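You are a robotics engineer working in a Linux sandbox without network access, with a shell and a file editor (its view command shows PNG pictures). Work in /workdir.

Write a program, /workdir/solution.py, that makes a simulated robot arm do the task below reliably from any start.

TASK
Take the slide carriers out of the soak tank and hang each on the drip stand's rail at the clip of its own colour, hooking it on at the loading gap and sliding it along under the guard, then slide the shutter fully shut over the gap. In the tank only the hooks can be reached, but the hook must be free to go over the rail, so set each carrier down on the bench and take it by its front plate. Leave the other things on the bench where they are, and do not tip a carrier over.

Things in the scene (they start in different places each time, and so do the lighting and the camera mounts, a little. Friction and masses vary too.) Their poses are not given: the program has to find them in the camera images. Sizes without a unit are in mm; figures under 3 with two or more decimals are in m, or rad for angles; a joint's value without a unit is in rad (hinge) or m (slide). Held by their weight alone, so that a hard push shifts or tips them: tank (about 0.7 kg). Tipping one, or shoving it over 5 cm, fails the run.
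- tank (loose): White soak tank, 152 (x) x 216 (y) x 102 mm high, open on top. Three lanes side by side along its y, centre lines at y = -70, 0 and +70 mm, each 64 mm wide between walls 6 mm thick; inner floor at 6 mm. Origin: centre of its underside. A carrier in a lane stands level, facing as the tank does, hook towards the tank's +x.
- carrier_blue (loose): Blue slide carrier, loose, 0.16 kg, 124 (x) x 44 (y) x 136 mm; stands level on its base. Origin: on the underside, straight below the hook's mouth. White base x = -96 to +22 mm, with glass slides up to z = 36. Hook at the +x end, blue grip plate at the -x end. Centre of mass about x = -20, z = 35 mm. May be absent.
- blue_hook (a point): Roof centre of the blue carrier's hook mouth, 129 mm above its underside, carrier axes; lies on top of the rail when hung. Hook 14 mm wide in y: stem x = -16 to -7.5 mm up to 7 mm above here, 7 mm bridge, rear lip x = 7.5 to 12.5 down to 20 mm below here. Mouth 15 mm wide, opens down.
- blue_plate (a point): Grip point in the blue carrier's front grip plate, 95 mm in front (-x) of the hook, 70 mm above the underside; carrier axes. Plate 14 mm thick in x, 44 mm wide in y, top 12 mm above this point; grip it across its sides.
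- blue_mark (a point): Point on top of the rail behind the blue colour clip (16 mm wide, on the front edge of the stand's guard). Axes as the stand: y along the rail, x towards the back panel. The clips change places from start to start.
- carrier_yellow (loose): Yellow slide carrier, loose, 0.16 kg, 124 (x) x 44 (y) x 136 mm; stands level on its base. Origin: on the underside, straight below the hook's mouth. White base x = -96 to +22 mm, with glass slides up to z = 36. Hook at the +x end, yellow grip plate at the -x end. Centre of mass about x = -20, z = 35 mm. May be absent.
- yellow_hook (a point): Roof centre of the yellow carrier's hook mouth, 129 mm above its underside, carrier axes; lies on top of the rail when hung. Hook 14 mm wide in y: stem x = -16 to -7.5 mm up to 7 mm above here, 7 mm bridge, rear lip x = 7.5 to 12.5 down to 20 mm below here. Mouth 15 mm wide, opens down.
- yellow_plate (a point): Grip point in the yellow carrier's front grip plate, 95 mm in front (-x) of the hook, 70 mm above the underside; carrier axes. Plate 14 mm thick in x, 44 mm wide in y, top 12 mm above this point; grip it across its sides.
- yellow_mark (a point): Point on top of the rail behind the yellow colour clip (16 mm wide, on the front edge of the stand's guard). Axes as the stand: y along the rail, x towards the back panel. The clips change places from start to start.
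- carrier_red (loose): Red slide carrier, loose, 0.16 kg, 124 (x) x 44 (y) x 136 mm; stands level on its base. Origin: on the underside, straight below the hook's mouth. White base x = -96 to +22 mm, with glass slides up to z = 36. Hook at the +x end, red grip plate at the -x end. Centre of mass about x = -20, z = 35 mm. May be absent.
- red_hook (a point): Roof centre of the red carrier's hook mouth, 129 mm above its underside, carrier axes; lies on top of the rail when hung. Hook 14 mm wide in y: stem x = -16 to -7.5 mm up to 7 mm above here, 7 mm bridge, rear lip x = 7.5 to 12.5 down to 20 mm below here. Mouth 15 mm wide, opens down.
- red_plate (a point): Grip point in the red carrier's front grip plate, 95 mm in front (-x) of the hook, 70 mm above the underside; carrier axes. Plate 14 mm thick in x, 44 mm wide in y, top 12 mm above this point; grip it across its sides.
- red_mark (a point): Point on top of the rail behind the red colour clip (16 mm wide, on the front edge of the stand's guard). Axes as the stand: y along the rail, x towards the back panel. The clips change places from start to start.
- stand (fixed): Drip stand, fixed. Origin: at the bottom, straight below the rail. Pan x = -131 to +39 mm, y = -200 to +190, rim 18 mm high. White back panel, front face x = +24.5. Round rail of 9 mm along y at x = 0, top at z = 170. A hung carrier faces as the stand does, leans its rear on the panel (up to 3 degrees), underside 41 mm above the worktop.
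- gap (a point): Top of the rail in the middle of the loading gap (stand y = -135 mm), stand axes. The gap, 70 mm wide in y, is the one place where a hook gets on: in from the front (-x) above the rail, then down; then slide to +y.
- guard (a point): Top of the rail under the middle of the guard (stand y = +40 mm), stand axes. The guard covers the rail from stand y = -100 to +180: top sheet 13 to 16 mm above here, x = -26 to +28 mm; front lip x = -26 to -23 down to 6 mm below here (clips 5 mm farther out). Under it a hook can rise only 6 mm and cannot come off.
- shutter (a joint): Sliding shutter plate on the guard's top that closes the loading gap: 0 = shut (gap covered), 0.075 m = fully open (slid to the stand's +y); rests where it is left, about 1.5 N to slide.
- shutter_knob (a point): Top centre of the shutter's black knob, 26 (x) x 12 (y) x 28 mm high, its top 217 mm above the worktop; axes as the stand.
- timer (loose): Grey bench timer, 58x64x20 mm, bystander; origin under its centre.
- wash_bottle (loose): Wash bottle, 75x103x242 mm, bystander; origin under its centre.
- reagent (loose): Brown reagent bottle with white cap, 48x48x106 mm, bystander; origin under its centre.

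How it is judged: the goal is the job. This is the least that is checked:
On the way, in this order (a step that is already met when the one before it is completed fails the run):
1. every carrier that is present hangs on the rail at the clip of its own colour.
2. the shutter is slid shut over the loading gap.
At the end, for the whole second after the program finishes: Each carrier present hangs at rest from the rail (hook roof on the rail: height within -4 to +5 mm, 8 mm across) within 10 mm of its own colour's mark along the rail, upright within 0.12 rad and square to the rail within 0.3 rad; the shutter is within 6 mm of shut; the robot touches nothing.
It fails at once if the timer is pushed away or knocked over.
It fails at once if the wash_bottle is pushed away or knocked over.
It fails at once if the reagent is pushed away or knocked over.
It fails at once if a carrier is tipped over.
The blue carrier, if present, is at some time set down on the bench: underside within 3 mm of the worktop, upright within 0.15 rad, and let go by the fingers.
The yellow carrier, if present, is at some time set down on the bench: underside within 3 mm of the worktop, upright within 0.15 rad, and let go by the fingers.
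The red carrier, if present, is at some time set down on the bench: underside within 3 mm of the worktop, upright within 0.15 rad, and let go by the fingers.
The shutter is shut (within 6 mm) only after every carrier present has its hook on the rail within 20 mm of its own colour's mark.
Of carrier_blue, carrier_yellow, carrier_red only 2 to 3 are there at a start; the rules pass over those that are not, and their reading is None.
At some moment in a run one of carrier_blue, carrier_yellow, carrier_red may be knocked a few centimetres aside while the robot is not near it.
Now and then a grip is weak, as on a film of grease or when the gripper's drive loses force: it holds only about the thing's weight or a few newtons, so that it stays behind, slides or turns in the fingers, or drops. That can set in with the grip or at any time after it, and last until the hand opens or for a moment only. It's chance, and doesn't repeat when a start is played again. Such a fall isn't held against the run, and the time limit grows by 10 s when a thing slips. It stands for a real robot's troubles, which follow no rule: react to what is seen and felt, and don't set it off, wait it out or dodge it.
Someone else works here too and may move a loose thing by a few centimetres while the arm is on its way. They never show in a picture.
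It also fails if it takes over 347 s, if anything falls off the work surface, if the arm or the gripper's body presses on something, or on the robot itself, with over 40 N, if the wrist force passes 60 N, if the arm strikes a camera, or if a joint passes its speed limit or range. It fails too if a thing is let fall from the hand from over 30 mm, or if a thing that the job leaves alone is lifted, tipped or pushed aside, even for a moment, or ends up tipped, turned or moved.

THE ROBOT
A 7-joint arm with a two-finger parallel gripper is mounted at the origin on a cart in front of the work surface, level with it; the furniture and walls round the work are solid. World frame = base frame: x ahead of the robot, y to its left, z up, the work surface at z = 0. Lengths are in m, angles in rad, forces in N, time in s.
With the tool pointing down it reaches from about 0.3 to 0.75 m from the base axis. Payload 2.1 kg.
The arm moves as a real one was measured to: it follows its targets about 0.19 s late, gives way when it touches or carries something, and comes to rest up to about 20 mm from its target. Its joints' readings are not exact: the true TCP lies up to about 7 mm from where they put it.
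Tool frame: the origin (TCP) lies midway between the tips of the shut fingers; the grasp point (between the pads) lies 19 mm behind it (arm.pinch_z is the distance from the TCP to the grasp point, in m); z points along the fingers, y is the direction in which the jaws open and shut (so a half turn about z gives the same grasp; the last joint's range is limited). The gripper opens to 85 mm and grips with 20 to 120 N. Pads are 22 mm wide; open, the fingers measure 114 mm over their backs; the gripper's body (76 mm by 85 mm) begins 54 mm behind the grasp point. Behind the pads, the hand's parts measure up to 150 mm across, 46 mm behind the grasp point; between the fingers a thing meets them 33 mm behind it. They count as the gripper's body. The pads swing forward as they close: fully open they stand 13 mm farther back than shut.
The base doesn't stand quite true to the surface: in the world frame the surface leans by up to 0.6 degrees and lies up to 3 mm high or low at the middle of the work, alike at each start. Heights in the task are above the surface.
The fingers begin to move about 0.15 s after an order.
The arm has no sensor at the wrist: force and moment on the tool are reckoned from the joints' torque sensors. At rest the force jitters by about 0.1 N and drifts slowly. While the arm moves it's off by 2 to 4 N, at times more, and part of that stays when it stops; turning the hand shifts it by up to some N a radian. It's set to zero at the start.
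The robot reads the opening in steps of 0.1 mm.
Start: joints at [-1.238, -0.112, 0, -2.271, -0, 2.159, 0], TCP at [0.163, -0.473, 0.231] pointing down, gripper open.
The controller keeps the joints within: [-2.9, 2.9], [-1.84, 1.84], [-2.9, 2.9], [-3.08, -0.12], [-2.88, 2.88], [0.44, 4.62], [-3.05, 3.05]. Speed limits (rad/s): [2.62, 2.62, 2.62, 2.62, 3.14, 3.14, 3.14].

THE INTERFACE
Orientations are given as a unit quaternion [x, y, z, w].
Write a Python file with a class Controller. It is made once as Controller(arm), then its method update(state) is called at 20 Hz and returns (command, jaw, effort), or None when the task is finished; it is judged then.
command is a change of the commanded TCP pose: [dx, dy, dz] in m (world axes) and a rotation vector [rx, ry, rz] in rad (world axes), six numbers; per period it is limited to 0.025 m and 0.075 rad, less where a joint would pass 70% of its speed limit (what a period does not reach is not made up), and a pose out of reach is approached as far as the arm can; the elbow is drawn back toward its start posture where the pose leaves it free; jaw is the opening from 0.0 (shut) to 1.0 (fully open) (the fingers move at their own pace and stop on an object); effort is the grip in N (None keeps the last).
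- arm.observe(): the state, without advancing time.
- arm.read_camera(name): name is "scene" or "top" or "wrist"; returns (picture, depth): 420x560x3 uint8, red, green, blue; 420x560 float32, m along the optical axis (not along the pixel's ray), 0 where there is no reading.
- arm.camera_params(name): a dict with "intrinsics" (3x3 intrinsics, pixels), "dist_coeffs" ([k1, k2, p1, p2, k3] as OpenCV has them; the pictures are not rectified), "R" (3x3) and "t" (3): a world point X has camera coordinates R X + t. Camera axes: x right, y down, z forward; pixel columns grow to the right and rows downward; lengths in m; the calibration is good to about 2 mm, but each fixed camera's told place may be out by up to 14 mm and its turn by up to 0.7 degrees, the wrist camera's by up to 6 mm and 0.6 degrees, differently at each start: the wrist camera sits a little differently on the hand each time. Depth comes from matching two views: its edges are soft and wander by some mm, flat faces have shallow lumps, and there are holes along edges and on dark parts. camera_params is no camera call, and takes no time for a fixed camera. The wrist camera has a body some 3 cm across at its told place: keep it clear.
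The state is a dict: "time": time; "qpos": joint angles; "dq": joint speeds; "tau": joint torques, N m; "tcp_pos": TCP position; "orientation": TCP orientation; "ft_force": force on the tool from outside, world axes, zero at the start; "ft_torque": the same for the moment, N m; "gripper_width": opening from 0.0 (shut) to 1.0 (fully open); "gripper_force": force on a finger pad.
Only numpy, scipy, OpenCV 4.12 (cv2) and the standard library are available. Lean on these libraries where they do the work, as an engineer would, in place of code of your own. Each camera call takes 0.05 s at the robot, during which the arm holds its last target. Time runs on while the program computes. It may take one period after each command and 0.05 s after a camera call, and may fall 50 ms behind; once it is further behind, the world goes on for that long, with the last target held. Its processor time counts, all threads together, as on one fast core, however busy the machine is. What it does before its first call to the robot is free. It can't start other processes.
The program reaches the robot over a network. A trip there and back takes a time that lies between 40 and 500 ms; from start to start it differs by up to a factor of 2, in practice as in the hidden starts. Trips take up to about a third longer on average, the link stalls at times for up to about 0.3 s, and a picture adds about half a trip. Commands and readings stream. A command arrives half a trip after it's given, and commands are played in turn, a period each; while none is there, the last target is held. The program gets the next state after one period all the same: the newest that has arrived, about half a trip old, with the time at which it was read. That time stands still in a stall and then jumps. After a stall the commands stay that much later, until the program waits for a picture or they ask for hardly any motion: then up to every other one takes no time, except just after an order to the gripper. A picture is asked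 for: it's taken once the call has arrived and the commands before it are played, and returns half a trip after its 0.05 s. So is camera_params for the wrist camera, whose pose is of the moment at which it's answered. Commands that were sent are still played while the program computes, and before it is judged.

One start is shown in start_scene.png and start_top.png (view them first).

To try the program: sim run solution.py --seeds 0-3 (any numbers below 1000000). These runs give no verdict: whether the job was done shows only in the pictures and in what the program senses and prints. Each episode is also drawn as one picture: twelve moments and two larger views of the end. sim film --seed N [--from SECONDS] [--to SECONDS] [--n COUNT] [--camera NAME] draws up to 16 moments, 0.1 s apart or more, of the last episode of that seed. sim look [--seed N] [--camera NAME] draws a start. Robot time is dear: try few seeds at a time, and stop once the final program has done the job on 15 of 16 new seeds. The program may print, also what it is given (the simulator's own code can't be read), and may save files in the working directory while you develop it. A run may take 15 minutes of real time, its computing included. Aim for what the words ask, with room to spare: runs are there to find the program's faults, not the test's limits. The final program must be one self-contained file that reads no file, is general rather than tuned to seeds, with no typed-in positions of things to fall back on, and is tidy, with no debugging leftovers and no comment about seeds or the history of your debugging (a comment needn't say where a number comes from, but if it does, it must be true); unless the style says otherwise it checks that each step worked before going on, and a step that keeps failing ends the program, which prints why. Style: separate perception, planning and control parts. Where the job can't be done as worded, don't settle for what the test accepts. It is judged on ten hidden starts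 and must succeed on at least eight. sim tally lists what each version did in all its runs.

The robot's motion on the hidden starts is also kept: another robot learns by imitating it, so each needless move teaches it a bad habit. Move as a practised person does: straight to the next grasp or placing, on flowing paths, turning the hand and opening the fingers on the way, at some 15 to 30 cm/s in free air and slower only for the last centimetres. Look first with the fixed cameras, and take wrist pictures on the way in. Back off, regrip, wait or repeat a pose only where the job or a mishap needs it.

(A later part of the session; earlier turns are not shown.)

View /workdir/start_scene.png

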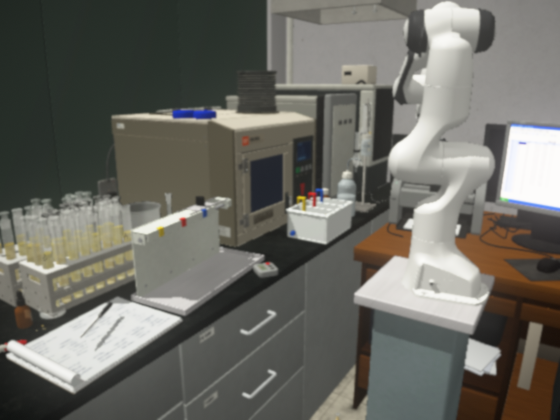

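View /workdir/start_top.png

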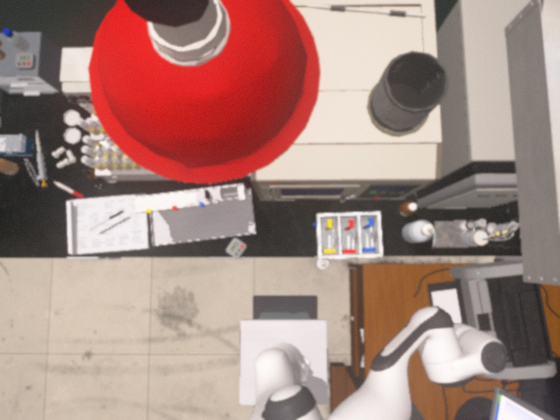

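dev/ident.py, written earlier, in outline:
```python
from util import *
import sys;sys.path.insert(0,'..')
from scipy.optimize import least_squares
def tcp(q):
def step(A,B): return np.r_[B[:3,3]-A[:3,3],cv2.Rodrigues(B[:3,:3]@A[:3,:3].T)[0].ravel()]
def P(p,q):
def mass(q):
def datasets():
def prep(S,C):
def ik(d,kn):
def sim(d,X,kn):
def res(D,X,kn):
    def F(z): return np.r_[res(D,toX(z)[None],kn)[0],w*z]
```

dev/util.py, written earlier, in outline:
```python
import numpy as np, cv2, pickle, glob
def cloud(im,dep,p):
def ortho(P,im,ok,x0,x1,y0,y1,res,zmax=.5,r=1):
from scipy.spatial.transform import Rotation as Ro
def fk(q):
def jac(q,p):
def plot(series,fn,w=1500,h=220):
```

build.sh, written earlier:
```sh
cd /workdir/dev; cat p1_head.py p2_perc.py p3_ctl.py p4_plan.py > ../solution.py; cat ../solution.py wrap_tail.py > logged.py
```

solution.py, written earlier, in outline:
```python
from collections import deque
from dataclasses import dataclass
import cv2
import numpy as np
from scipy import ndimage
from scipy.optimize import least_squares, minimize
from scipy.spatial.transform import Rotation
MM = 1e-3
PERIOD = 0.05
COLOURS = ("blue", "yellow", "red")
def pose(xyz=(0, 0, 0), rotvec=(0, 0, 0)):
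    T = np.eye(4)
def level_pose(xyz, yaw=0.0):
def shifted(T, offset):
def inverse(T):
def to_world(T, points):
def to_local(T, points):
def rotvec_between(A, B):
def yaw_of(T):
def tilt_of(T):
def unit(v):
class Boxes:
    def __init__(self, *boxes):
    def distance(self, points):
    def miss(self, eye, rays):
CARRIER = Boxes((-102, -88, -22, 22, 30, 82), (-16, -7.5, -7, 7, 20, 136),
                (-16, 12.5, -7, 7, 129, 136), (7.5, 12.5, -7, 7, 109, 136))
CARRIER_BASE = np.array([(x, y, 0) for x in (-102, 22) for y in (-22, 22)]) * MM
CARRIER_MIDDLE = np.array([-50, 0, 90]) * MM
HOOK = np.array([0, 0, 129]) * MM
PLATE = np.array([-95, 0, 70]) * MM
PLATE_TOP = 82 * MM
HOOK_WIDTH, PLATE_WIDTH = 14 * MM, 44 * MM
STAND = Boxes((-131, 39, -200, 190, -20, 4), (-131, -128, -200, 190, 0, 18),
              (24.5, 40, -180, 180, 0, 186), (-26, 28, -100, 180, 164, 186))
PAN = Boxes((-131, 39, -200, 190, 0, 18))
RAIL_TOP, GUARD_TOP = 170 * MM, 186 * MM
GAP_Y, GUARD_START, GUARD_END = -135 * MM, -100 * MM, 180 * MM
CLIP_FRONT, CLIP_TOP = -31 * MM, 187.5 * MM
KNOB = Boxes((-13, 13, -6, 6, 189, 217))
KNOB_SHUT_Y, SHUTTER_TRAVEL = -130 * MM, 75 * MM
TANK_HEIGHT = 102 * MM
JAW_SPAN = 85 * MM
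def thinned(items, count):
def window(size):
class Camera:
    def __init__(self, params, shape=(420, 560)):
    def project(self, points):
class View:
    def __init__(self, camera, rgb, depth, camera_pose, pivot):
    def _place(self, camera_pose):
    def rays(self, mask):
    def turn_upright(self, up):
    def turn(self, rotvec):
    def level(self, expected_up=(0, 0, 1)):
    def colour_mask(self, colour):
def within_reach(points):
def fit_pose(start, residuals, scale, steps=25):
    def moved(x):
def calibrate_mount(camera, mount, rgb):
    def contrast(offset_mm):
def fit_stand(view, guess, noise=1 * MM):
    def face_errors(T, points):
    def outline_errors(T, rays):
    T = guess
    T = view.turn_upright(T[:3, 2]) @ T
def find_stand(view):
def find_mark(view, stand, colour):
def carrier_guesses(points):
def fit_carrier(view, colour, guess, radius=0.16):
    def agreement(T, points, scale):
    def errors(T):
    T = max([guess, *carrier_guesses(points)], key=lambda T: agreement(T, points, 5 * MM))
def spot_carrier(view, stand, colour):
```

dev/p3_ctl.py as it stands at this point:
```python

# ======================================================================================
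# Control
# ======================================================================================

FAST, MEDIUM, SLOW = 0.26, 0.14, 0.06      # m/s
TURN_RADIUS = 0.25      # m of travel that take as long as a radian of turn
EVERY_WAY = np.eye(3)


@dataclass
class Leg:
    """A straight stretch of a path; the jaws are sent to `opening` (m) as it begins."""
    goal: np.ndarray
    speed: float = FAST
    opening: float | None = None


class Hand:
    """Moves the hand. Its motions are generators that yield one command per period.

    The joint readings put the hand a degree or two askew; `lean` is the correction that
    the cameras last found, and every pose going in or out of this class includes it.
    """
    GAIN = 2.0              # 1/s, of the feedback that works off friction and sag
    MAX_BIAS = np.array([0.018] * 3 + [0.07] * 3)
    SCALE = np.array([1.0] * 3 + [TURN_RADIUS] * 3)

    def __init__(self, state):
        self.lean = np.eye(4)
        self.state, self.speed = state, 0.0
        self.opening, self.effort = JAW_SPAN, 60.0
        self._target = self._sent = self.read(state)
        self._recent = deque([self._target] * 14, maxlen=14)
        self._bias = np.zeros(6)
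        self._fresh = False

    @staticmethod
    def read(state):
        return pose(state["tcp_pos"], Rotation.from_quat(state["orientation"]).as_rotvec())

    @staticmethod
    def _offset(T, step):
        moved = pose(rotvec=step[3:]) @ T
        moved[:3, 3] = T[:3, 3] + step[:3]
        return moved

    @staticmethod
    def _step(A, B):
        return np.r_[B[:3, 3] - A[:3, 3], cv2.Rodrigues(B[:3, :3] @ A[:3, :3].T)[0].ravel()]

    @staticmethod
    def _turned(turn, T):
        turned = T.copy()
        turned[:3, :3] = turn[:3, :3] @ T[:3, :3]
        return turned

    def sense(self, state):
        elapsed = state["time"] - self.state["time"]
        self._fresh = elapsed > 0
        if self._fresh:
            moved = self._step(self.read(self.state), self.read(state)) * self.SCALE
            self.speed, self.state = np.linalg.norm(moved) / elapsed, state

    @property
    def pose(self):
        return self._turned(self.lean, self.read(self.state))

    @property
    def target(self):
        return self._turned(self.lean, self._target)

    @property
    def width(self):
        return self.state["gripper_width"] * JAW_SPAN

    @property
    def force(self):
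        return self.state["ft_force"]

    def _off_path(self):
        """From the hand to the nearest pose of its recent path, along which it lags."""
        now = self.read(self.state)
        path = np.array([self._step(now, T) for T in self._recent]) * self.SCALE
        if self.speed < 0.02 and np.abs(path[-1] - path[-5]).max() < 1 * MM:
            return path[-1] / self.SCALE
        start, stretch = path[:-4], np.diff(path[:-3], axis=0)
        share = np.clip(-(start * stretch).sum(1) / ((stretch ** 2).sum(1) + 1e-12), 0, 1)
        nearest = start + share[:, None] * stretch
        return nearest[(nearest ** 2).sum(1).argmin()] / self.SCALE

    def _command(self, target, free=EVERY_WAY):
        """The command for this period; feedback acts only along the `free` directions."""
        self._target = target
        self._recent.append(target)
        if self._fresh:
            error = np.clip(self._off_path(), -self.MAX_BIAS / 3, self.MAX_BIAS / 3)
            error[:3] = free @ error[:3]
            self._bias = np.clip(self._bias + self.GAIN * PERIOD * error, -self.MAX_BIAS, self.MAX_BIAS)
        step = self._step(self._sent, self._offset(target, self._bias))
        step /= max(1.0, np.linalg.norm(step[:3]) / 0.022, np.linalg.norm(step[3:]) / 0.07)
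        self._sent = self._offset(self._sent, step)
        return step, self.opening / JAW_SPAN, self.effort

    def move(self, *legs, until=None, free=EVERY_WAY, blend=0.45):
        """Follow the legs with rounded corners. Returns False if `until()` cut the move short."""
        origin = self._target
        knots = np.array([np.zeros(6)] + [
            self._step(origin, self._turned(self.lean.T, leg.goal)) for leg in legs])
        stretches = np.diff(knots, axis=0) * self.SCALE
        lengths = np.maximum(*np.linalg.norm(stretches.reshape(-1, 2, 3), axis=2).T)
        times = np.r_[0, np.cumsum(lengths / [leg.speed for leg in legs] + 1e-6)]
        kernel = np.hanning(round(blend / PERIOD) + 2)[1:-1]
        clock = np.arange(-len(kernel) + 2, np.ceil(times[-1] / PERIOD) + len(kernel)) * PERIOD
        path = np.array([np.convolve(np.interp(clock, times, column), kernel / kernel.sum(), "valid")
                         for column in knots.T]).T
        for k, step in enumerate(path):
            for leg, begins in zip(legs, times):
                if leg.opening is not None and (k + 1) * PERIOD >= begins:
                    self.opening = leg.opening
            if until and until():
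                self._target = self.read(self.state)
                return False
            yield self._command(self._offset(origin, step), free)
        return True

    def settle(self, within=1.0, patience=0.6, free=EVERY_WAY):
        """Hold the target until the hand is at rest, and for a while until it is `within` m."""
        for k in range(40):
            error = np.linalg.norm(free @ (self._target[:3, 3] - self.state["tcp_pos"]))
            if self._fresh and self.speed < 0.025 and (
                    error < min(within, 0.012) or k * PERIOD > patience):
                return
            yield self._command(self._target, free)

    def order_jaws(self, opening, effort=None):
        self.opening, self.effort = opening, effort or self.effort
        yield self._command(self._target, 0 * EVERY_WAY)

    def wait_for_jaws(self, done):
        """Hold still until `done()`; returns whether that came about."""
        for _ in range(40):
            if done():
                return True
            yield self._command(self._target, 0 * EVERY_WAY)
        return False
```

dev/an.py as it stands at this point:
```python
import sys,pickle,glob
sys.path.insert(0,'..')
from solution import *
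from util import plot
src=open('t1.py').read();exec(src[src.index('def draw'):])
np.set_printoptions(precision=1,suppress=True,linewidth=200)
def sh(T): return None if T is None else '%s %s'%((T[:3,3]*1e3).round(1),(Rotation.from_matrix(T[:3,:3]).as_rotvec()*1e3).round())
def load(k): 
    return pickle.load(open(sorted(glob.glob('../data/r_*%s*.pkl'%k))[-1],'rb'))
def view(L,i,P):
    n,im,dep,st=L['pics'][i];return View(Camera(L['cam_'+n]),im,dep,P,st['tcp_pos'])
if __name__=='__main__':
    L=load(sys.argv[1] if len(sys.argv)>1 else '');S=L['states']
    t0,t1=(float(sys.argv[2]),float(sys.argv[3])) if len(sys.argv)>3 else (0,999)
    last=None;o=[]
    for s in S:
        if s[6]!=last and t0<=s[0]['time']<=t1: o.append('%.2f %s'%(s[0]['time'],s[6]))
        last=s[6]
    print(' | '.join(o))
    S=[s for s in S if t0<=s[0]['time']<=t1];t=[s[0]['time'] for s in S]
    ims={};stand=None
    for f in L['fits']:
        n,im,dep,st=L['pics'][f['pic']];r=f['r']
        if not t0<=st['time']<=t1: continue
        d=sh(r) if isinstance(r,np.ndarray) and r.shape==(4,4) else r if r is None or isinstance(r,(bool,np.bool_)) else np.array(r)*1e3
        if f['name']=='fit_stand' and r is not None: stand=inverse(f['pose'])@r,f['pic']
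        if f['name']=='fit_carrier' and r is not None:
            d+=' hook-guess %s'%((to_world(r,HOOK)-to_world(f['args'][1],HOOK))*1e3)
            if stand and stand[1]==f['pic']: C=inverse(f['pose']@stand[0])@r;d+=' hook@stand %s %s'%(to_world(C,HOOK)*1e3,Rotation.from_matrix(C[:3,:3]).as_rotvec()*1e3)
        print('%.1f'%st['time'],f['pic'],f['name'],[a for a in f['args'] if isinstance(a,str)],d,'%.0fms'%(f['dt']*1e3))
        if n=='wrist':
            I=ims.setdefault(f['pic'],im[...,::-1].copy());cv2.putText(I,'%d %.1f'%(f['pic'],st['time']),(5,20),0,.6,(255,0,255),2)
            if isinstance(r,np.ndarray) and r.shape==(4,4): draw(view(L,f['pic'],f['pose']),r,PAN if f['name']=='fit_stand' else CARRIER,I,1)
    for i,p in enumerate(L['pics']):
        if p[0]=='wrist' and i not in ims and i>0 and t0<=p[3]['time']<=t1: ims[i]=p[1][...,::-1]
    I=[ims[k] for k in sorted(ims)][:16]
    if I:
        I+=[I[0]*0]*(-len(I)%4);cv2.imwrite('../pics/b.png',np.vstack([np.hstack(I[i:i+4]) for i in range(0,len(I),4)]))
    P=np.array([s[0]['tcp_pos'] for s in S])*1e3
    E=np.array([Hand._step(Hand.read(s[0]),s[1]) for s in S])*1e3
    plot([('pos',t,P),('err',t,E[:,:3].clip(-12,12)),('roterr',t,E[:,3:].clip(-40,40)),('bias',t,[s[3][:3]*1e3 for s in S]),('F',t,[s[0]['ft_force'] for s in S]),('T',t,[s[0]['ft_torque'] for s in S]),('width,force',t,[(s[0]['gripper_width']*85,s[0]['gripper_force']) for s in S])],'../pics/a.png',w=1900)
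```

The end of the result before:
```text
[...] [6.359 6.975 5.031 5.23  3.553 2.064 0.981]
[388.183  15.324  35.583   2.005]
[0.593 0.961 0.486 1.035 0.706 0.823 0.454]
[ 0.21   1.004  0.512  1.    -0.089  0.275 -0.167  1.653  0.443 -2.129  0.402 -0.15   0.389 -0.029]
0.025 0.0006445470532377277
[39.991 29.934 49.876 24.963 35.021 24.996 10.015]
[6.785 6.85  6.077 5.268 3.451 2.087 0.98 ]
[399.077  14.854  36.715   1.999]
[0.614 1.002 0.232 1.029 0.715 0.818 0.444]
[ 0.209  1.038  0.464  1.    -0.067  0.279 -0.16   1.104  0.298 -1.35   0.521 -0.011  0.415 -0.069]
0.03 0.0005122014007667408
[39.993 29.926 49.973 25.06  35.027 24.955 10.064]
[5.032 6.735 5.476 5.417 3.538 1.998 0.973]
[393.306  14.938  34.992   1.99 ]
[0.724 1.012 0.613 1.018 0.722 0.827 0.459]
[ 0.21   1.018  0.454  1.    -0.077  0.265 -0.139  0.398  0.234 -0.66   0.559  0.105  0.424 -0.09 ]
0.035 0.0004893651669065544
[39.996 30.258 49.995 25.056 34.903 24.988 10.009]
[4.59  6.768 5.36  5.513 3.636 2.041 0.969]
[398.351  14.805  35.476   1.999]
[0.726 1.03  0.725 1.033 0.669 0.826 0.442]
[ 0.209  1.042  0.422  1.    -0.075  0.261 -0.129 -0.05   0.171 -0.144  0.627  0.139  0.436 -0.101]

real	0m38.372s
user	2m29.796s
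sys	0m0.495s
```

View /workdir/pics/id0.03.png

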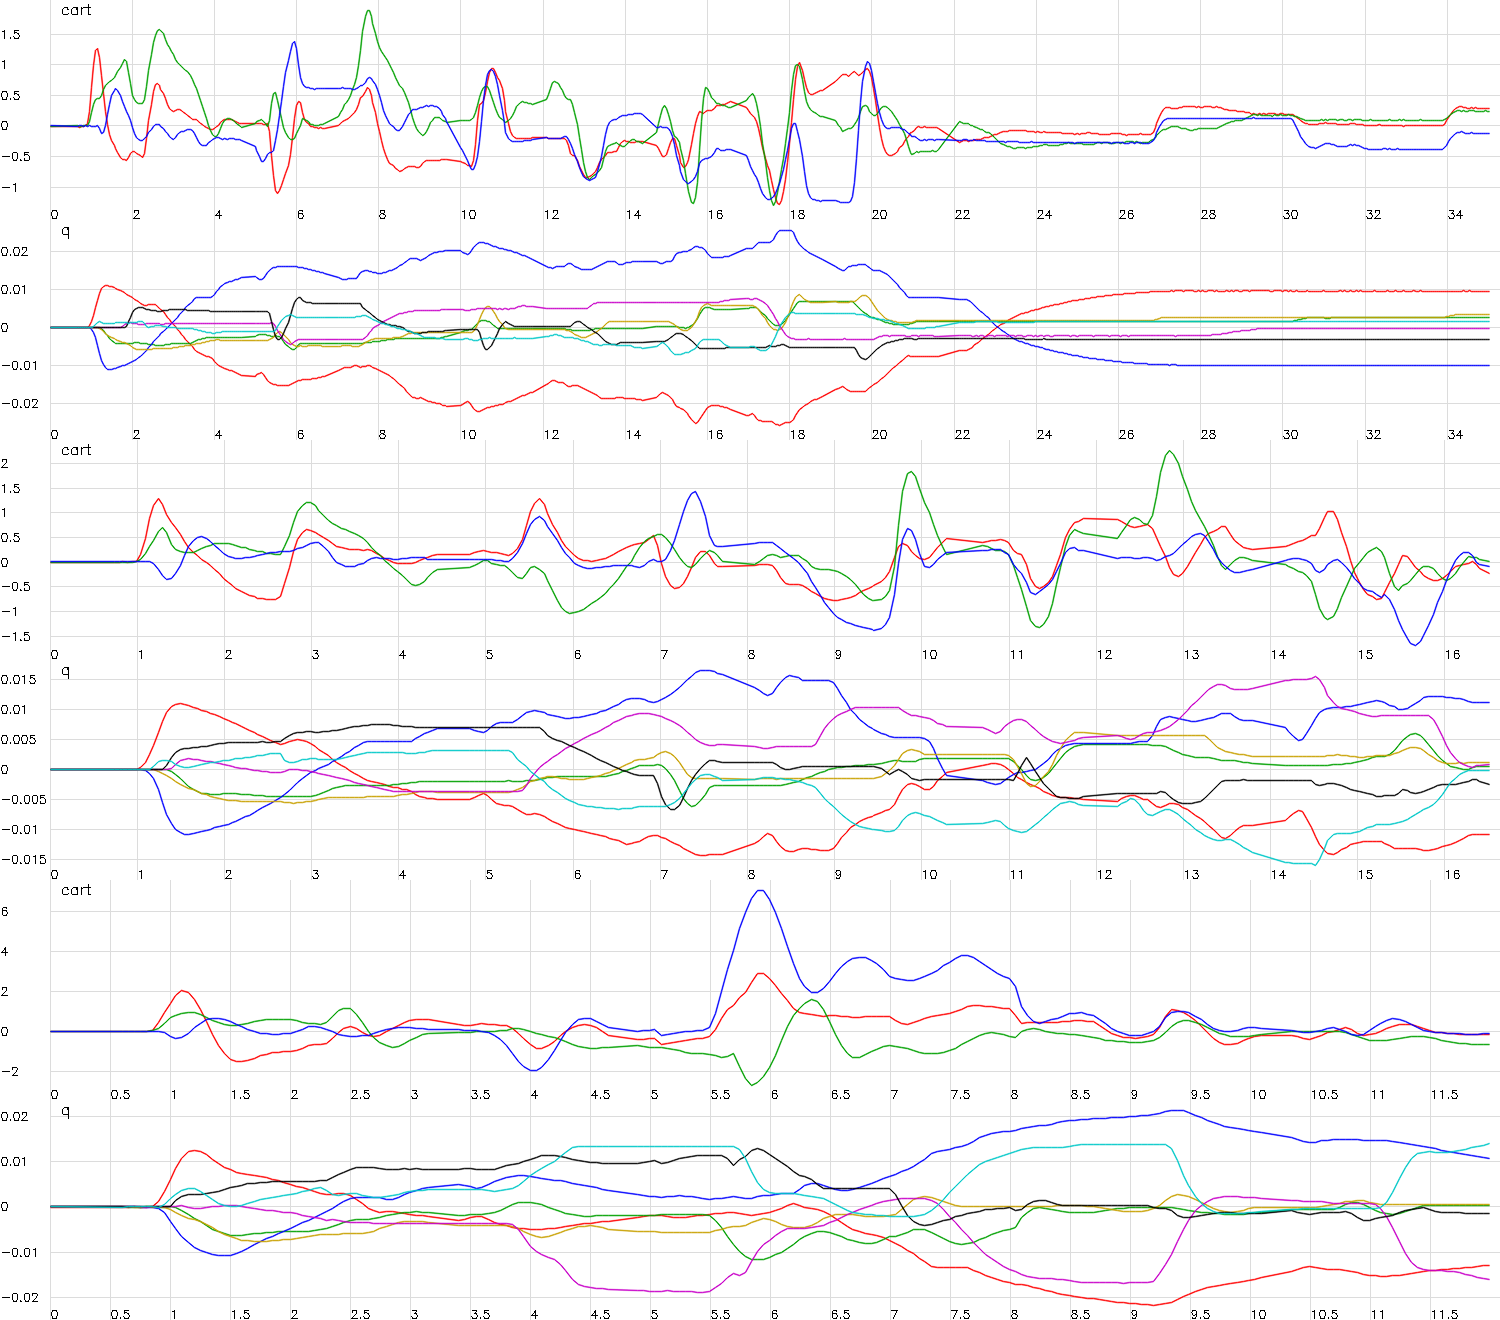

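```bash
cd /workdir/dev; cat > p3_ctl.py <<'E'

# ======================================================================================
# Control
# ======================================================================================

FAST, MEDIUM, SLOW = 0.26, 0.14, 0.06      # m/s
TURN_RADIUS = 0.25      # m of travel that take as long as a radian of turn
EVERY_WAY, NO_WAY = np.eye(3), np.zeros((3, 3))


def step_between(A, B):
    """The shift and the turn, in world axes, from pose A to pose B."""
    return np.r_[B[:3, 3] - A[:3, 3], cv2.Rodrigues(B[:3, :3] @ A[:3, :3].T)[0].ravel()]


def stepped(T, step):
    moved = pose(rotvec=step[3:]) @ T
    moved[:3, 3] = T[:3, 3] + step[:3]
    return moved


def turned(T, turn):
    """T with its axes turned on the spot."""
    return pose(T[:3, 3]) @ turn @ pose(-T[:3, 3]) @ T


class ArmModel:
    """Predicts how far the springy arm stays behind a target for friction, damping and load.

    The springs, dampers and friction torques are estimates checked against logged free motion.
    """
    LINKS = ((0, 0.333, 0), (0, 0, -1), (0, 0.316, 1), (0.0825, 0, 1),      # a, d, quarter turns
             (-0.0825, 0.384, -1), (0, 0, 1), (0.088, 0, 1))
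    FLANGE, TCP = 0.107, 0.2804
    JOINT_SPRING = np.diag([40, 30, 50, 25, 35, 25, 10.0])
    JOINT_DAMPER = np.diag([4.6, 6.7, 5.4, 5.5, 3.6, 2, 1])
    FLANGE_SPRING = np.diag([400] * 3 + [15.0] * 3)
    FLANGE_DAMPER = np.diag([36] * 3 + [2.0] * 3)
    FRICTION = np.array([0.73, 1.03, 0.72, 1.03, 0.67, 0.83, 0.44])
    STEADY_TORQUE = np.array([0, 0.17, -0.1, 0.63, 0.14, 0.44, -0.1])
    STEADY_LIFT = -2.9      # N
    ELBOW_PULL = 0.035 * np.array([0, 1, 1, 1, 1, 1, 0])    # toward the start posture, per period
    EVEN_LAG = 0.08         # s of the damping's lag that is left in, the same in every direction

    def __init__(self, joints):
        self.home = self.joints = np.array(joints)
        self.sliding = np.zeros(7)      # the share of each joint's friction that is in play
        self.links = [pose((a, 0, 0), (twist * np.pi / 2, 0, 0)) @ pose((0, 0, d))
                      for a, d, twist in self.LINKS]

    def _kinematics(self):
        """The TCP pose and the Jacobians at the TCP and the flange."""
        T, frames = np.eye(4), []
        for link, angle in zip(self.links, self.joints):
            T = T @ link @ pose(rotvec=(0, 0, angle))
            frames.append(T)
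        axes, origins = np.array(frames)[:, :3, 2], np.array(frames)[:, :3, 3]
        jacobians = [np.vstack([np.cross(axes, to_world(T, (0, 0, reach)) - origins).T, axes.T])
                     for reach in (self.TCP, self.FLANGE)]
        return T @ pose((0, 0, self.TCP)), *jacobians

    def lead(self, target, load):
        """Advance one period to `target`; returns the step to add to it. `load` is a wrench."""
        tcp, J, flange = self._kinematics()
        pull = self.ELBOW_PULL * (self.home - self.joints)
        turn = pull + np.linalg.lstsq(J, step_between(tcp, target) - J @ pull, rcond=0.01)[0]
        self.joints = self.joints + turn
        self.sliding = np.clip(self.sliding + np.clip(turn / 0.002, -0.8, 0.8), -1, 1)
        spring = self.JOINT_SPRING + flange.T @ self.FLANGE_SPRING @ flange
        damper = self.JOINT_DAMPER + flange.T @ self.FLANGE_DAMPER @ flange
        torque = (0.9 * self.FRICTION * self.sliding + (damper - self.EVEN_LAG * spring) @ turn / PERIOD
                  - self.STEADY_TORQUE - self.STEADY_LIFT * flange[2] - J.T @ load)
        return J @ np.linalg.solve(spring, torque)


@dataclass
class Leg:
    """A straight stretch of a path; the jaws are sent to `opening` (m) as it begins."""
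    goal: np.ndarray
    speed: float = FAST
    opening: float | None = None


class Hand:
    """Moves the hand. Its motions are generators that yield one command per period.

    The joint readings put the hand a degree or two askew; `lean` is the correction that
    the cameras last found, and every pose going in or out of this class includes it.
    """
    GAIN = 1.2              # 1/s, of the feedback that works off what the model misses
    MAX_BIAS = np.array([0.015] * 3 + [0.05] * 3)
    SCALE = np.array([1.0] * 3 + [TURN_RADIUS] * 3)

    def __init__(self, state):
        self.lean = np.eye(4)
        self.state, self.speed = state, 0.0
        self.opening, self.effort = JAW_SPAN, 60.0
        self.load = np.zeros(6)
        self._model = ArmModel(state["qpos"])
        self._target = self._read(state)
        self._sent = stepped(self._target, self._model.lead(self._target, self.load))
        self._recent = deque([self._target] * 14, maxlen=14)
        self._bias = np.zeros(6)
        self._fresh = False

    @staticmethod
    def _read(state):
        return pose(state["tcp_pos"], Rotation.from_quat(state["orientation"]).as_rotvec())

    def sense(self, state):
        elapsed = state["time"] - self.state["time"]
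        self._fresh = elapsed > 0
        if self._fresh:
            moved = step_between(self._read(self.state), self._read(state)) * self.SCALE
            self.speed, self.state = np.linalg.norm(moved) / elapsed, state

    @property
    def pose(self):
        return turned(self._read(self.state), self.lean)

    @property
    def target(self):
        return turned(self._target, self.lean)

    @property
    def width(self):
        return self.state["gripper_width"] * JAW_SPAN

    @property
    def force(self):
        return self.state["ft_force"]

    def _off_path(self):
        """From the hand to the nearest pose of its recent path, along which it lags."""
        now = self._read(self.state)
        path = np.array([step_between(now, T) for T in self._recent]) * self.SCALE
        if self.speed < 0.02 and np.abs(path[-1] - path[-6]).max() < 1 * MM:
            return path[-1] / self.SCALE
        start, stretch = path[:-4], np.diff(path[:-3], axis=0)
        share = np.clip(-(start * stretch).sum(1) / ((stretch ** 2).sum(1) + 1e-12), 0, 1)
        nearest = start + share[:, None] * stretch
        return nearest[(nearest ** 2).sum(1).argmin()] / self.SCALE

    def _command(self, target, free=EVERY_WAY):
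        """The command for this period; feedback acts only along the `free` directions."""
        self._target = target
        self._recent.append(target)
        if self._fresh:
            error = np.clip(self._off_path(), -self.MAX_BIAS / 4, self.MAX_BIAS / 4)
            error[:3] = free @ error[:3]
            error /= 1 + self.speed / 0.1
            self._bias = np.clip(self._bias + self.GAIN * PERIOD * error, -self.MAX_BIAS, self.MAX_BIAS)
        aim = stepped(target, self._bias)
        step = step_between(self._sent, stepped(aim, self._model.lead(aim, self.load)))
        step /= max(1.0, np.linalg.norm(step[:3]) / 0.024, np.linalg.norm(step[3:]) / 0.07)
        self._sent = stepped(self._sent, step)
        return step, self.opening / JAW_SPAN, self.effort

    def move(self, *legs, until=None, free=EVERY_WAY, blend=0.45):
        """Follow the legs with rounded corners. Returns False if `until()` cut the move short."""
        origin = self._target
        knots = np.array([np.zeros(6)] + [
            step_between(origin, turned(leg.goal, self.lean.T)) for leg in legs])
        stretches = np.diff(knots, axis=0) * self.SCALE
        lengths = np.linalg.norm(stretches.reshape(-1, 2, 3), axis=2).max(1)
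        times = np.r_[0, np.cumsum(lengths / [leg.speed for leg in legs] + 1e-6)]
        kernel = np.hanning(round(blend / PERIOD) + 2)[1:-1]
        clock = np.arange(-len(kernel) + 2, np.ceil(times[-1] / PERIOD) + len(kernel)) * PERIOD
        path = np.array([np.convolve(np.interp(clock, times, column), kernel / kernel.sum(), "valid")
                         for column in knots.T]).T
        for k, step in enumerate(path):
            for leg, begins in zip(legs, times):
                if leg.opening is not None and (k + 1) * PERIOD >= begins:
                    self.opening = leg.opening
            if until and until():
                yield from self.move(Leg(self.pose, 0.4), free=NO_WAY, blend=0.1)
                return False
            yield self._command(stepped(origin, step), free)
        return True

    def settle(self, within=0.012, patience=0.6, free=EVERY_WAY):
        """Hold the target until the hand is at rest, and for a while until it is `within` m."""
        for k in range(40):
            error = np.linalg.norm(free @ (self._target[:3, 3] - self.state["tcp_pos"]))
            if self._fresh and self.speed < 0.025 and (error < within or k * PERIOD > patience):
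                return
            yield self._command(self._target, free)

    def order_jaws(self, opening, effort=None):
        self.opening, self.effort = opening, effort or self.effort
        yield self._command(self._target, NO_WAY)

    def wait_for(self, done):
        """Hold still until `done()`, for two seconds at most; returns whether it came about."""
        for _ in range(40):
            if done():
                return True
            yield self._command(self._target, NO_WAY)
        return False

E
sed -i 's/wait_for_jaws/wait_for/' p4_plan.py; sed -i 's/Hand._step(Hand.read(/step_between(Hand._read(/' an.py; sh build.sh
cat > off.py <<'E'
import ident as I_,sys
from util import *
from solution import *
X=np.load('X0.035.npy')
class Sim:
    def __init__(s,fs,lat):
        s.f=X[18:25]*fs;s.q=I_.Q0+[0,.007,0,.001,0,0,0];s.qd=I_.Q0.copy();s.v=np.zeros(7);s.fr=np.zeros(7);s.t=0;s.T=I_.tcp(s.qd);s.h=[s.qd]*40;s.lat=lat
    def st(s):
        T=I_.tcp(s.q);return dict(time=s.t,qpos=s.q,tcp_pos=T[:3,3],orientation=Ro.from_matrix(T[:3,:3]).as_quat(),ft_force=np.zeros(3),gripper_width=1)
    def go(s,c):
        s.T=stepped(s.T,c);q=s.qd;J=jac(q,I_.tcp(q)[:3,3]);q=q+.035*(np.eye(7)-np.linalg.pinv(J)@J)@((I_.Q0-q)*[0,1,1,1,1,1,0])
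        for _ in range(2): A=I_.tcp(q);q=q+np.linalg.pinv(jac(q,A[:3,3]))@I_.step(A,s.T)
        s.h+=[s.qd+(q-s.qd)*k/4 for k in(1,2,3,4)];s.qd=q;DT=.0125
        J=jac(s.q,(fk(s.q)[-1]@np.r_[0,0,.107,1])[:3]);A=J[:3].T@J[:3];R=J[3:].T@J[3:];M=I_.mass(s.q)
        K=np.diag(X[:7])+X[14]*A+X[15]*R;D=np.diag(X[7:14])+X[16]*A+X[17]*R;H=np.linalg.inv(M+DT*D+DT*DT*K);g=J[2]*(X[27]-1)*5+X[32:39]
        for k in range(4):
            v=H@(M@s.v+DT*(K@(s.h[-4+k-s.lat]-s.q)+g+s.fr))
            for it in range(3):
                for j in range(7):
                    n=np.clip(s.fr[j]-v[j]/(H[j,j]*DT),-s.f[j],s.f[j]);v=v+H[:,j]*DT*(n-s.fr[j]);s.fr[j]=n
            s.v=v;s.q=s.q+DT*v
        s.t+=.05
def run(fs,lat):
    m=Sim(fs,lat);h=Hand(m.st());L=[];ends=[]
    def P(x,y,z,t,yaw): return pose(np.array([x,y,z])*MM,(0,0,yaw))@tool_pose((0,0,0),t)
    def prog():
        for legs,b in [([Leg(P(480,-220,186,.25,0))],.45),([Leg(P(505,-230,152,.25,.08),.18),Leg(P(505,-230,129,.25,.08),MEDIUM),Leg(P(505,-230,117,.25,.08),SLOW)],.35),
            ([Leg(P(505,-230,132,.25,.08),MEDIUM),Leg(P(505,-230,245,.25,.08),.2),Leg(P(510,-20,245,.25,.1)),Leg(P(510,20,180,.25,.1)),Leg(P(510,20,135,.25,.1),.18),Leg(P(510,20,110,.25,.1),SLOW)],.45),
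            ([Leg(P(425,12,104,.12,.1))],.45),([Leg(P(425,12,62,.12,.1),MEDIUM),Leg(P(425,12,49,.12,.1),SLOW)],.35),([Leg(P(425,12,89,.12,.1),MEDIUM),Leg(P(440,170,120,.12,.2),.2)],.45),
            ([Leg(P(475,177,120,.12,.2),MEDIUM),Leg(P(492,180,120,.12,.2),SLOW)],.3),([Leg(P(491,180,89,.12,.2),SLOW)],.3),([Leg(P(484,215,89,.12,.2),.08),Leg(P(436,450,89,.12,.2),.15)],.45)]:
            yield from h.move(*legs,blend=b);t=m.t;yield from h.settle(within=.003)
            ends.append(np.r_[m.t-t,step_between(h.pose,h.target)*1e3])
            for _ in range(5): yield h._command(h._target)
        for _ in range(40): yield h._command(h._target)
    for c in prog():
        m.go(c[0]);h.sense(m.st());L.append(np.r_[m.t,h._off_path()*1e3,h._bias*1e3,c[0][:3]*1e3,h.speed])
    print(fs,lat);print(np.array(ends).round(1));return np.array(L)
np.set_printoptions(suppress=True);S=[]
for fs,lat in((1,14),(.75,20),(1.25,14)):
    L=run(fs,lat);S+=[('off',L[:,0],L[:,1:4]),('rot',L[:,0],L[:,4:7])]
plot(S+[('cmd',L[:,0],L[:,13:16])],'../pics/a.png')
E
python3 off.py
```

View /workdir/pics/a.png

```text
1 14
[[ 0.6 -1.5  1.9  3.1 -4.1  0.6  4.1]
 [ 0.6  1.4 -0.1  3.6 -0.4 -3.6 -1.8]
 [ 0.1 -0.8  0.5 -1.1 -1.8 -2.5 -0.1]
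 [ 0.6  3.   0.5 -2.3  3.2  3.3  1.2]
 [ 0.6  0.8 -0.2  3.6 -1.5 -1.8 -1.4]
 [ 0.4 -1.2 -2.2 -0.9 -2.6 -0.5  1.4]
 [ 0.2 -0.8  0.1  1.8 -1.  -1.2 -0.3]
 [ 0.2  1.4  0.7  0.5  1.3 -2.2  1. ]
 [ 0.3  0.7 -2.8  0.6 -1.9 -1.2 -1.4]]
0.75 20
[[ 0.6 -3.4  3.1  3.7 -2.3  1.5 -0.5]
 [ 0.6 -0.4  0.7  3.7 -0.2 -0.1 -1.4]
 [ 0.1 -1.1  0.5 -0.2 -2.  -0.5  2. ]
 [ 0.6  4.8  0.6 -4.6  2.8  0.5  0.4]
 [ 0.6  1.6 -0.2  5.1 -0.8 -1.9  0.3]
 [ 0.6 -3.1 -1.2 -1.1 -0.  -2.1  2.4]
 [ 0.3 -1.5 -0.1  1.3  0.4 -2.3 -0.6]
 [ 0.5  2.2  0.6  1.5 -1.2  2.8  2.7]
 [ 0.5  0.1 -2.6  0.9  0.2 -0.1 -0.3]]
1.25 14
[[ 0.3  0.2  0.   2.9 -5.4 -1.6  7.8]
 [ 0.6  1.3  0.2  3.3  0.2 -3.2 -3.4]
 [ 0.1 -1.2  0.9 -2.  -0.9 -3.3 -1.7]
 [ 0.3 -0.5  1.1 -2.7  7.1 12.5  6.3]
 [ 0.6  2.3 -0.2  3.1 -3.4 -6.5 -5.6]
 [ 0.3 -1.  -2.1 -1.9 -4.8  4.6  0.3]
 [ 0.2 -0.8 -0.2  1.5 -2.2 -0.9 -0.2]
 [ 0.2  0.7  0.7 -0.3  4.2 -8.9  1.4]
 [ 0.3  0.8 -2.2  0.9 -4.   0.1 -2.2]]
```

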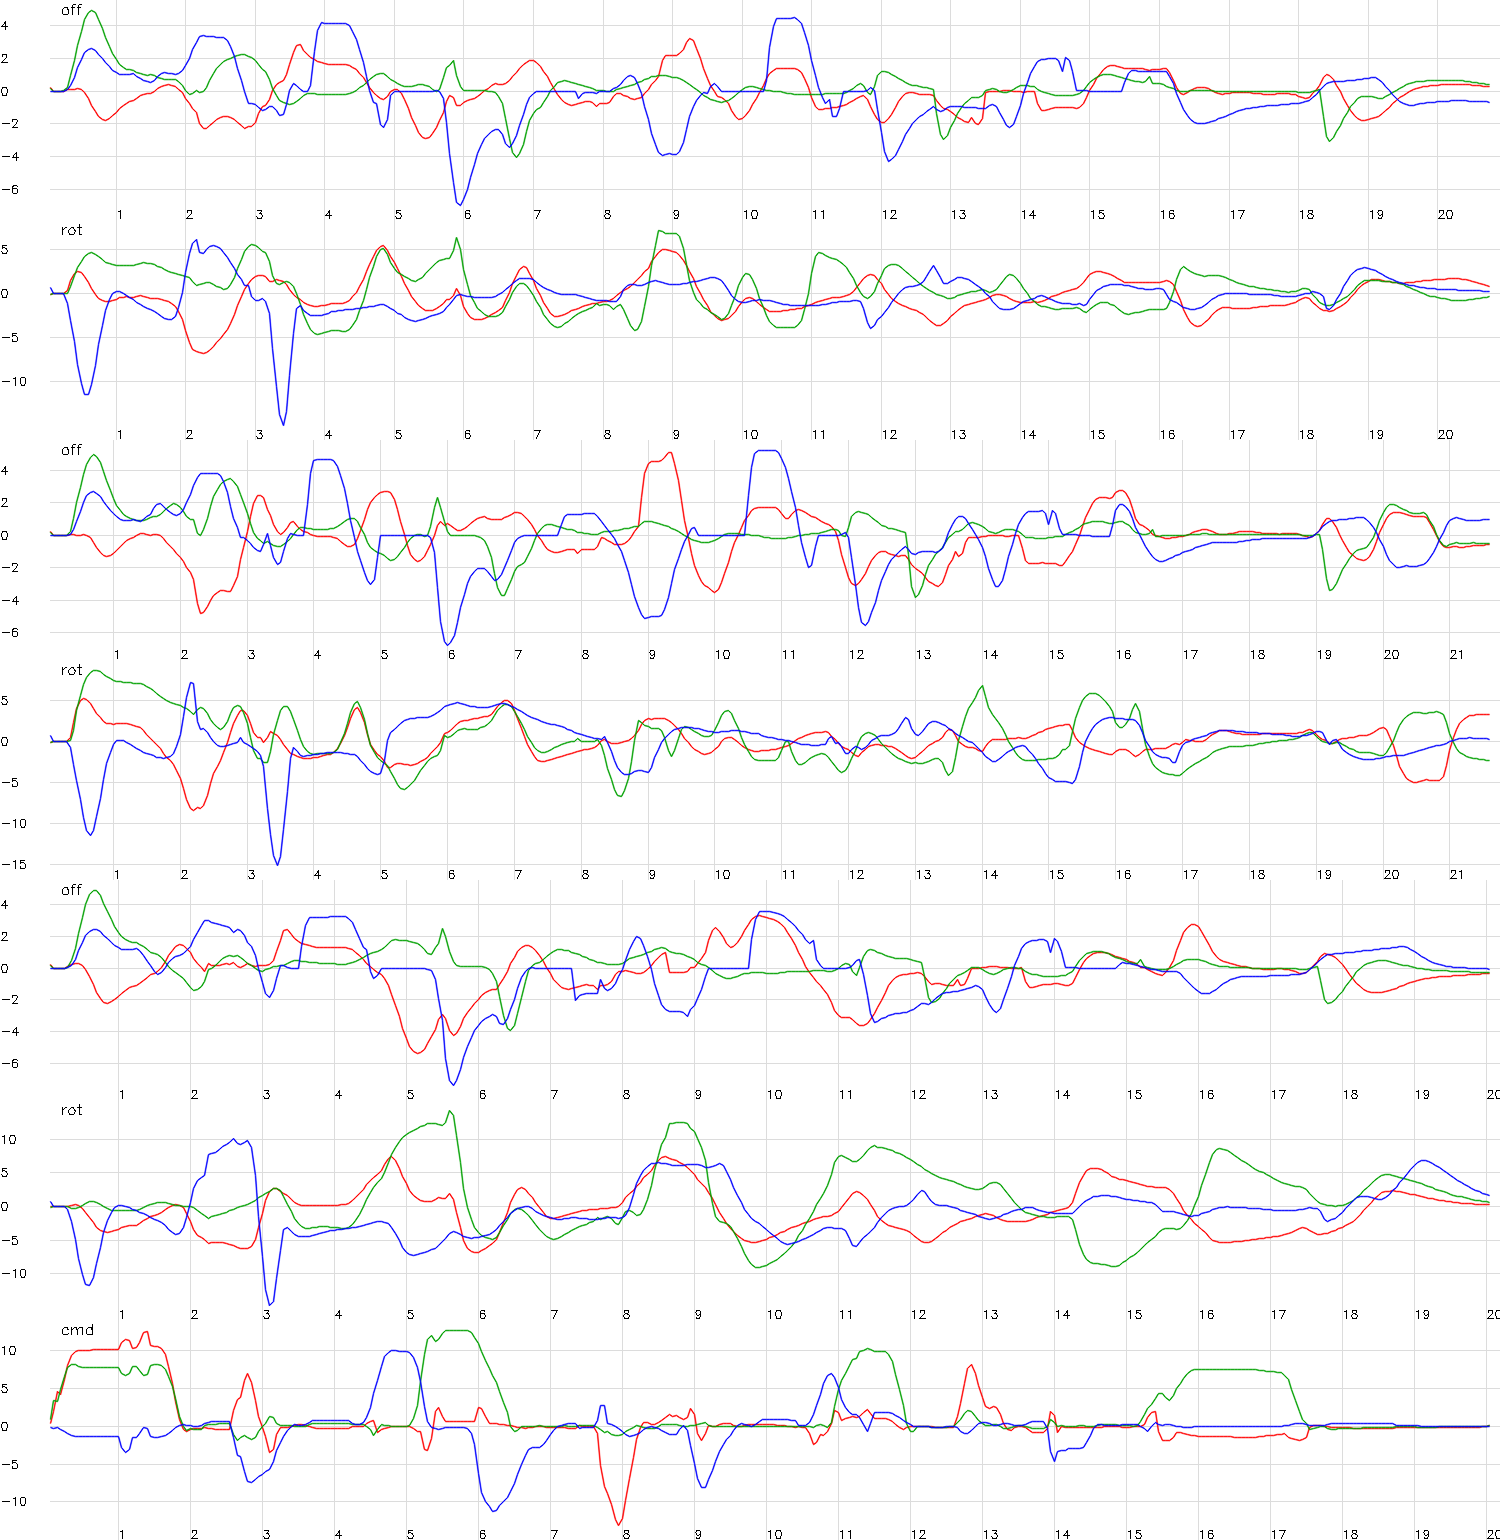

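```bash
cd /workdir/dev; python3 - <<'E'
s=open('p3_ctl.py').read()
s=s.replace("""        self.joints = self.joints + turn
""","""        speeding_up = (turn - self.last_turn) / PERIOD ** 2
        self.joints, self.last_turn = self.joints + turn, turn
""")
s=s.replace("""        self.sliding = np.zeros(7) ""","""        self.last_turn = np.zeros(7)
        self.sliding = np.zeros(7) """)
s=s.replace("""@ turn / PERIOD
""","""@ turn / PERIOD
                  + self.MASS * flange[:3].T @ flange[:3] @ speeding_up
""")
s=s.replace("    STEADY_TORQUE =","    MASS = 3.0              # kg, as if all at the flange\n    STEADY_TORQUE =",1)
open('p3_ctl.py','w').write(s)
s=open('off.py').read()
s=s[:s.index('np.set_printoptions(suppress')].replace("print(fs,lat);print(np.array(ends).round(1));return np.array(L)","return np.array(L),np.array(ends)")
s+='''
ArmModel.MASS=float(sys.argv[1])
for lag in(.08,.11,.14):
  for g in(1.2,2):
    ArmModel.EVEN_LAG=lag;Hand.GAIN=g;o=[]
    for fs,lat in((1,14),(.8,20),(1.2,14)):
        L,E=run(fs,lat);o.append('t%.2f end%.1f/%.1f off%.1f/%.1f'%(E[:,0].mean(),np.sqrt((E[:,1:4]**2).sum(1).mean()),abs(E[:,1:4]).max(),np.sqrt((L[:,1:4]**2).sum(1).mean()),abs(L[:,1:4]).max()))
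    print(sys.argv[1],lag,g,' | '.join(o))
'''
open('off2.py','w').write(s)
E
sh build.sh; export OMP_NUM_THREADS=1; for m in 0 2 4 6; do python3 off2.py $m > o$m.txt & done; wait; cat o?.txt
```

```text
0 0.08 1.2 t0.39 end3.0/3.6 off2.4/6.9 | t0.47 end4.0/5.1 off2.8/6.8 | t0.34 end2.8/3.4 off2.4/7.3
0 0.08 2 t0.39 end2.6/2.9 off2.4/6.6 | t0.46 end3.8/5.5 off2.8/6.4 | t0.33 end2.6/2.8 off2.5/7.7
0 0.11 1.2 t0.39 end2.7/3.7 off2.2/6.0 | t0.46 end3.6/4.6 off2.5/6.9 | t0.32 end2.6/3.1 off2.3/6.0
0 0.11 2 t0.36 end2.4/2.9 off2.1/5.7 | t0.46 end3.7/5.4 off2.6/7.0 | t0.31 end2.4/3.3 off2.3/5.7
0 0.14 1.2 t0.37 end2.5/3.8 off2.1/5.0 | t0.47 end3.4/4.6 off2.4/6.2 | t0.34 end2.3/2.7 off2.2/4.6
0 0.14 2 t0.32 end2.3/3.3 off2.0/4.9 | t0.48 end3.2/5.4 off2.5/6.3 | t0.32 end2.3/3.0 off2.2/4.6
2 0.08 1.2 t0.38 end2.5/3.0 off2.2/5.4 | t0.37 end3.4/4.5 off2.4/5.4 | t0.27 end2.4/3.1 off2.2/5.2
2 0.08 2 t0.35 end2.3/3.0 off2.0/4.9 | t0.37 end3.4/4.6 off2.5/6.0 | t0.28 end2.3/2.9 off2.2/5.8
2 0.11 1.2 t0.27 end2.2/2.7 off2.0/4.4 | t0.40 end3.0/4.0 off2.2/5.2 | t0.26 end2.1/2.4 off2.2/5.7
2 0.11 2 t0.30 end2.1/2.7 off1.9/4.4 | t0.40 end3.1/4.6 off2.3/6.2 | t0.29 end2.3/2.8 off2.1/5.4
2 0.14 1.2 t0.32 end2.1/2.7 off1.9/4.4 | t0.47 end2.9/4.0 off2.1/4.6 | t0.32 end2.1/2.4 off2.1/5.0
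2 0.14 2 t0.34 end2.0/2.9 off1.8/4.5 | t0.46 end2.9/4.5 off2.1/4.5 | t0.30 end2.2/2.3 off2.1/4.8
4 0.08 1.2 t0.28 end2.1/2.8 off2.1/4.8 | t0.37 end2.9/4.0 off2.2/5.9 | t0.24 end2.2/2.5 off2.2/5.8
4 0.08 2 t0.25 end2.2/2.8 off2.1/4.8 | t0.38 end2.9/4.3 off2.2/6.0 | t0.28 end2.5/2.9 off2.3/6.4
4 0.11 1.2 t0.28 end2.0/2.5 off2.1/5.1 | t0.37 end2.5/3.3 off2.2/5.1 | t0.28 end2.1/2.3 off2.3/6.3
4 0.11 2 t0.28 end2.1/2.7 off2.1/5.7 | t0.41 end2.6/3.5 off2.1/5.1 | t0.28 end2.2/2.5 off2.3/6.2
4 0.14 1.2 t0.33 end2.1/2.7 off2.1/7.5 | t0.47 end2.5/3.4 off2.2/6.7 | t0.34 end2.0/2.4 off2.3/7.7
4 0.14 2 t0.31 end2.1/2.9 off2.1/8.0 | t0.44 end2.5/3.5 off2.1/6.9 | t0.31 end2.2/2.7 off2.3/8.2
6 0.08 1.2 t0.26 end2.2/2.7 off2.4/7.0 | t0.35 end2.7/3.8 off2.4/6.9 | t0.27 end2.2/2.5 off2.6/7.9
6 0.08 2 t0.26 end2.4/2.6 off2.4/6.9 | t0.35 end2.7/4.0 off2.4/6.6 | t0.27 end2.4/2.7 off2.6/7.9
6 0.11 1.2 t0.29 end2.0/2.7 off2.5/9.9 | t0.41 end2.3/3.2 off2.5/8.3 | t0.31 end2.1/2.4 off2.8/9.0
6 0.11 2 t0.31 end2.0/2.6 off2.4/10.2 | t0.39 end2.4/3.4 off2.4/8.3 | t0.32 end2.2/2.6 off2.7/9.8
6 0.14 1.2 t0.33 end1.9/2.6 off2.5/10.8 | t0.46 end2.3/3.0 off2.6/11.0 | t0.36 end2.0/2.4 off2.8/11.3
6 0.14 2 t0.33 end1.9/2.4 off2.5/10.6 | t0.42 end2.3/3.3 off2.5/10.9 | t0.34 end2.3/2.5 off2.8/11.5
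```

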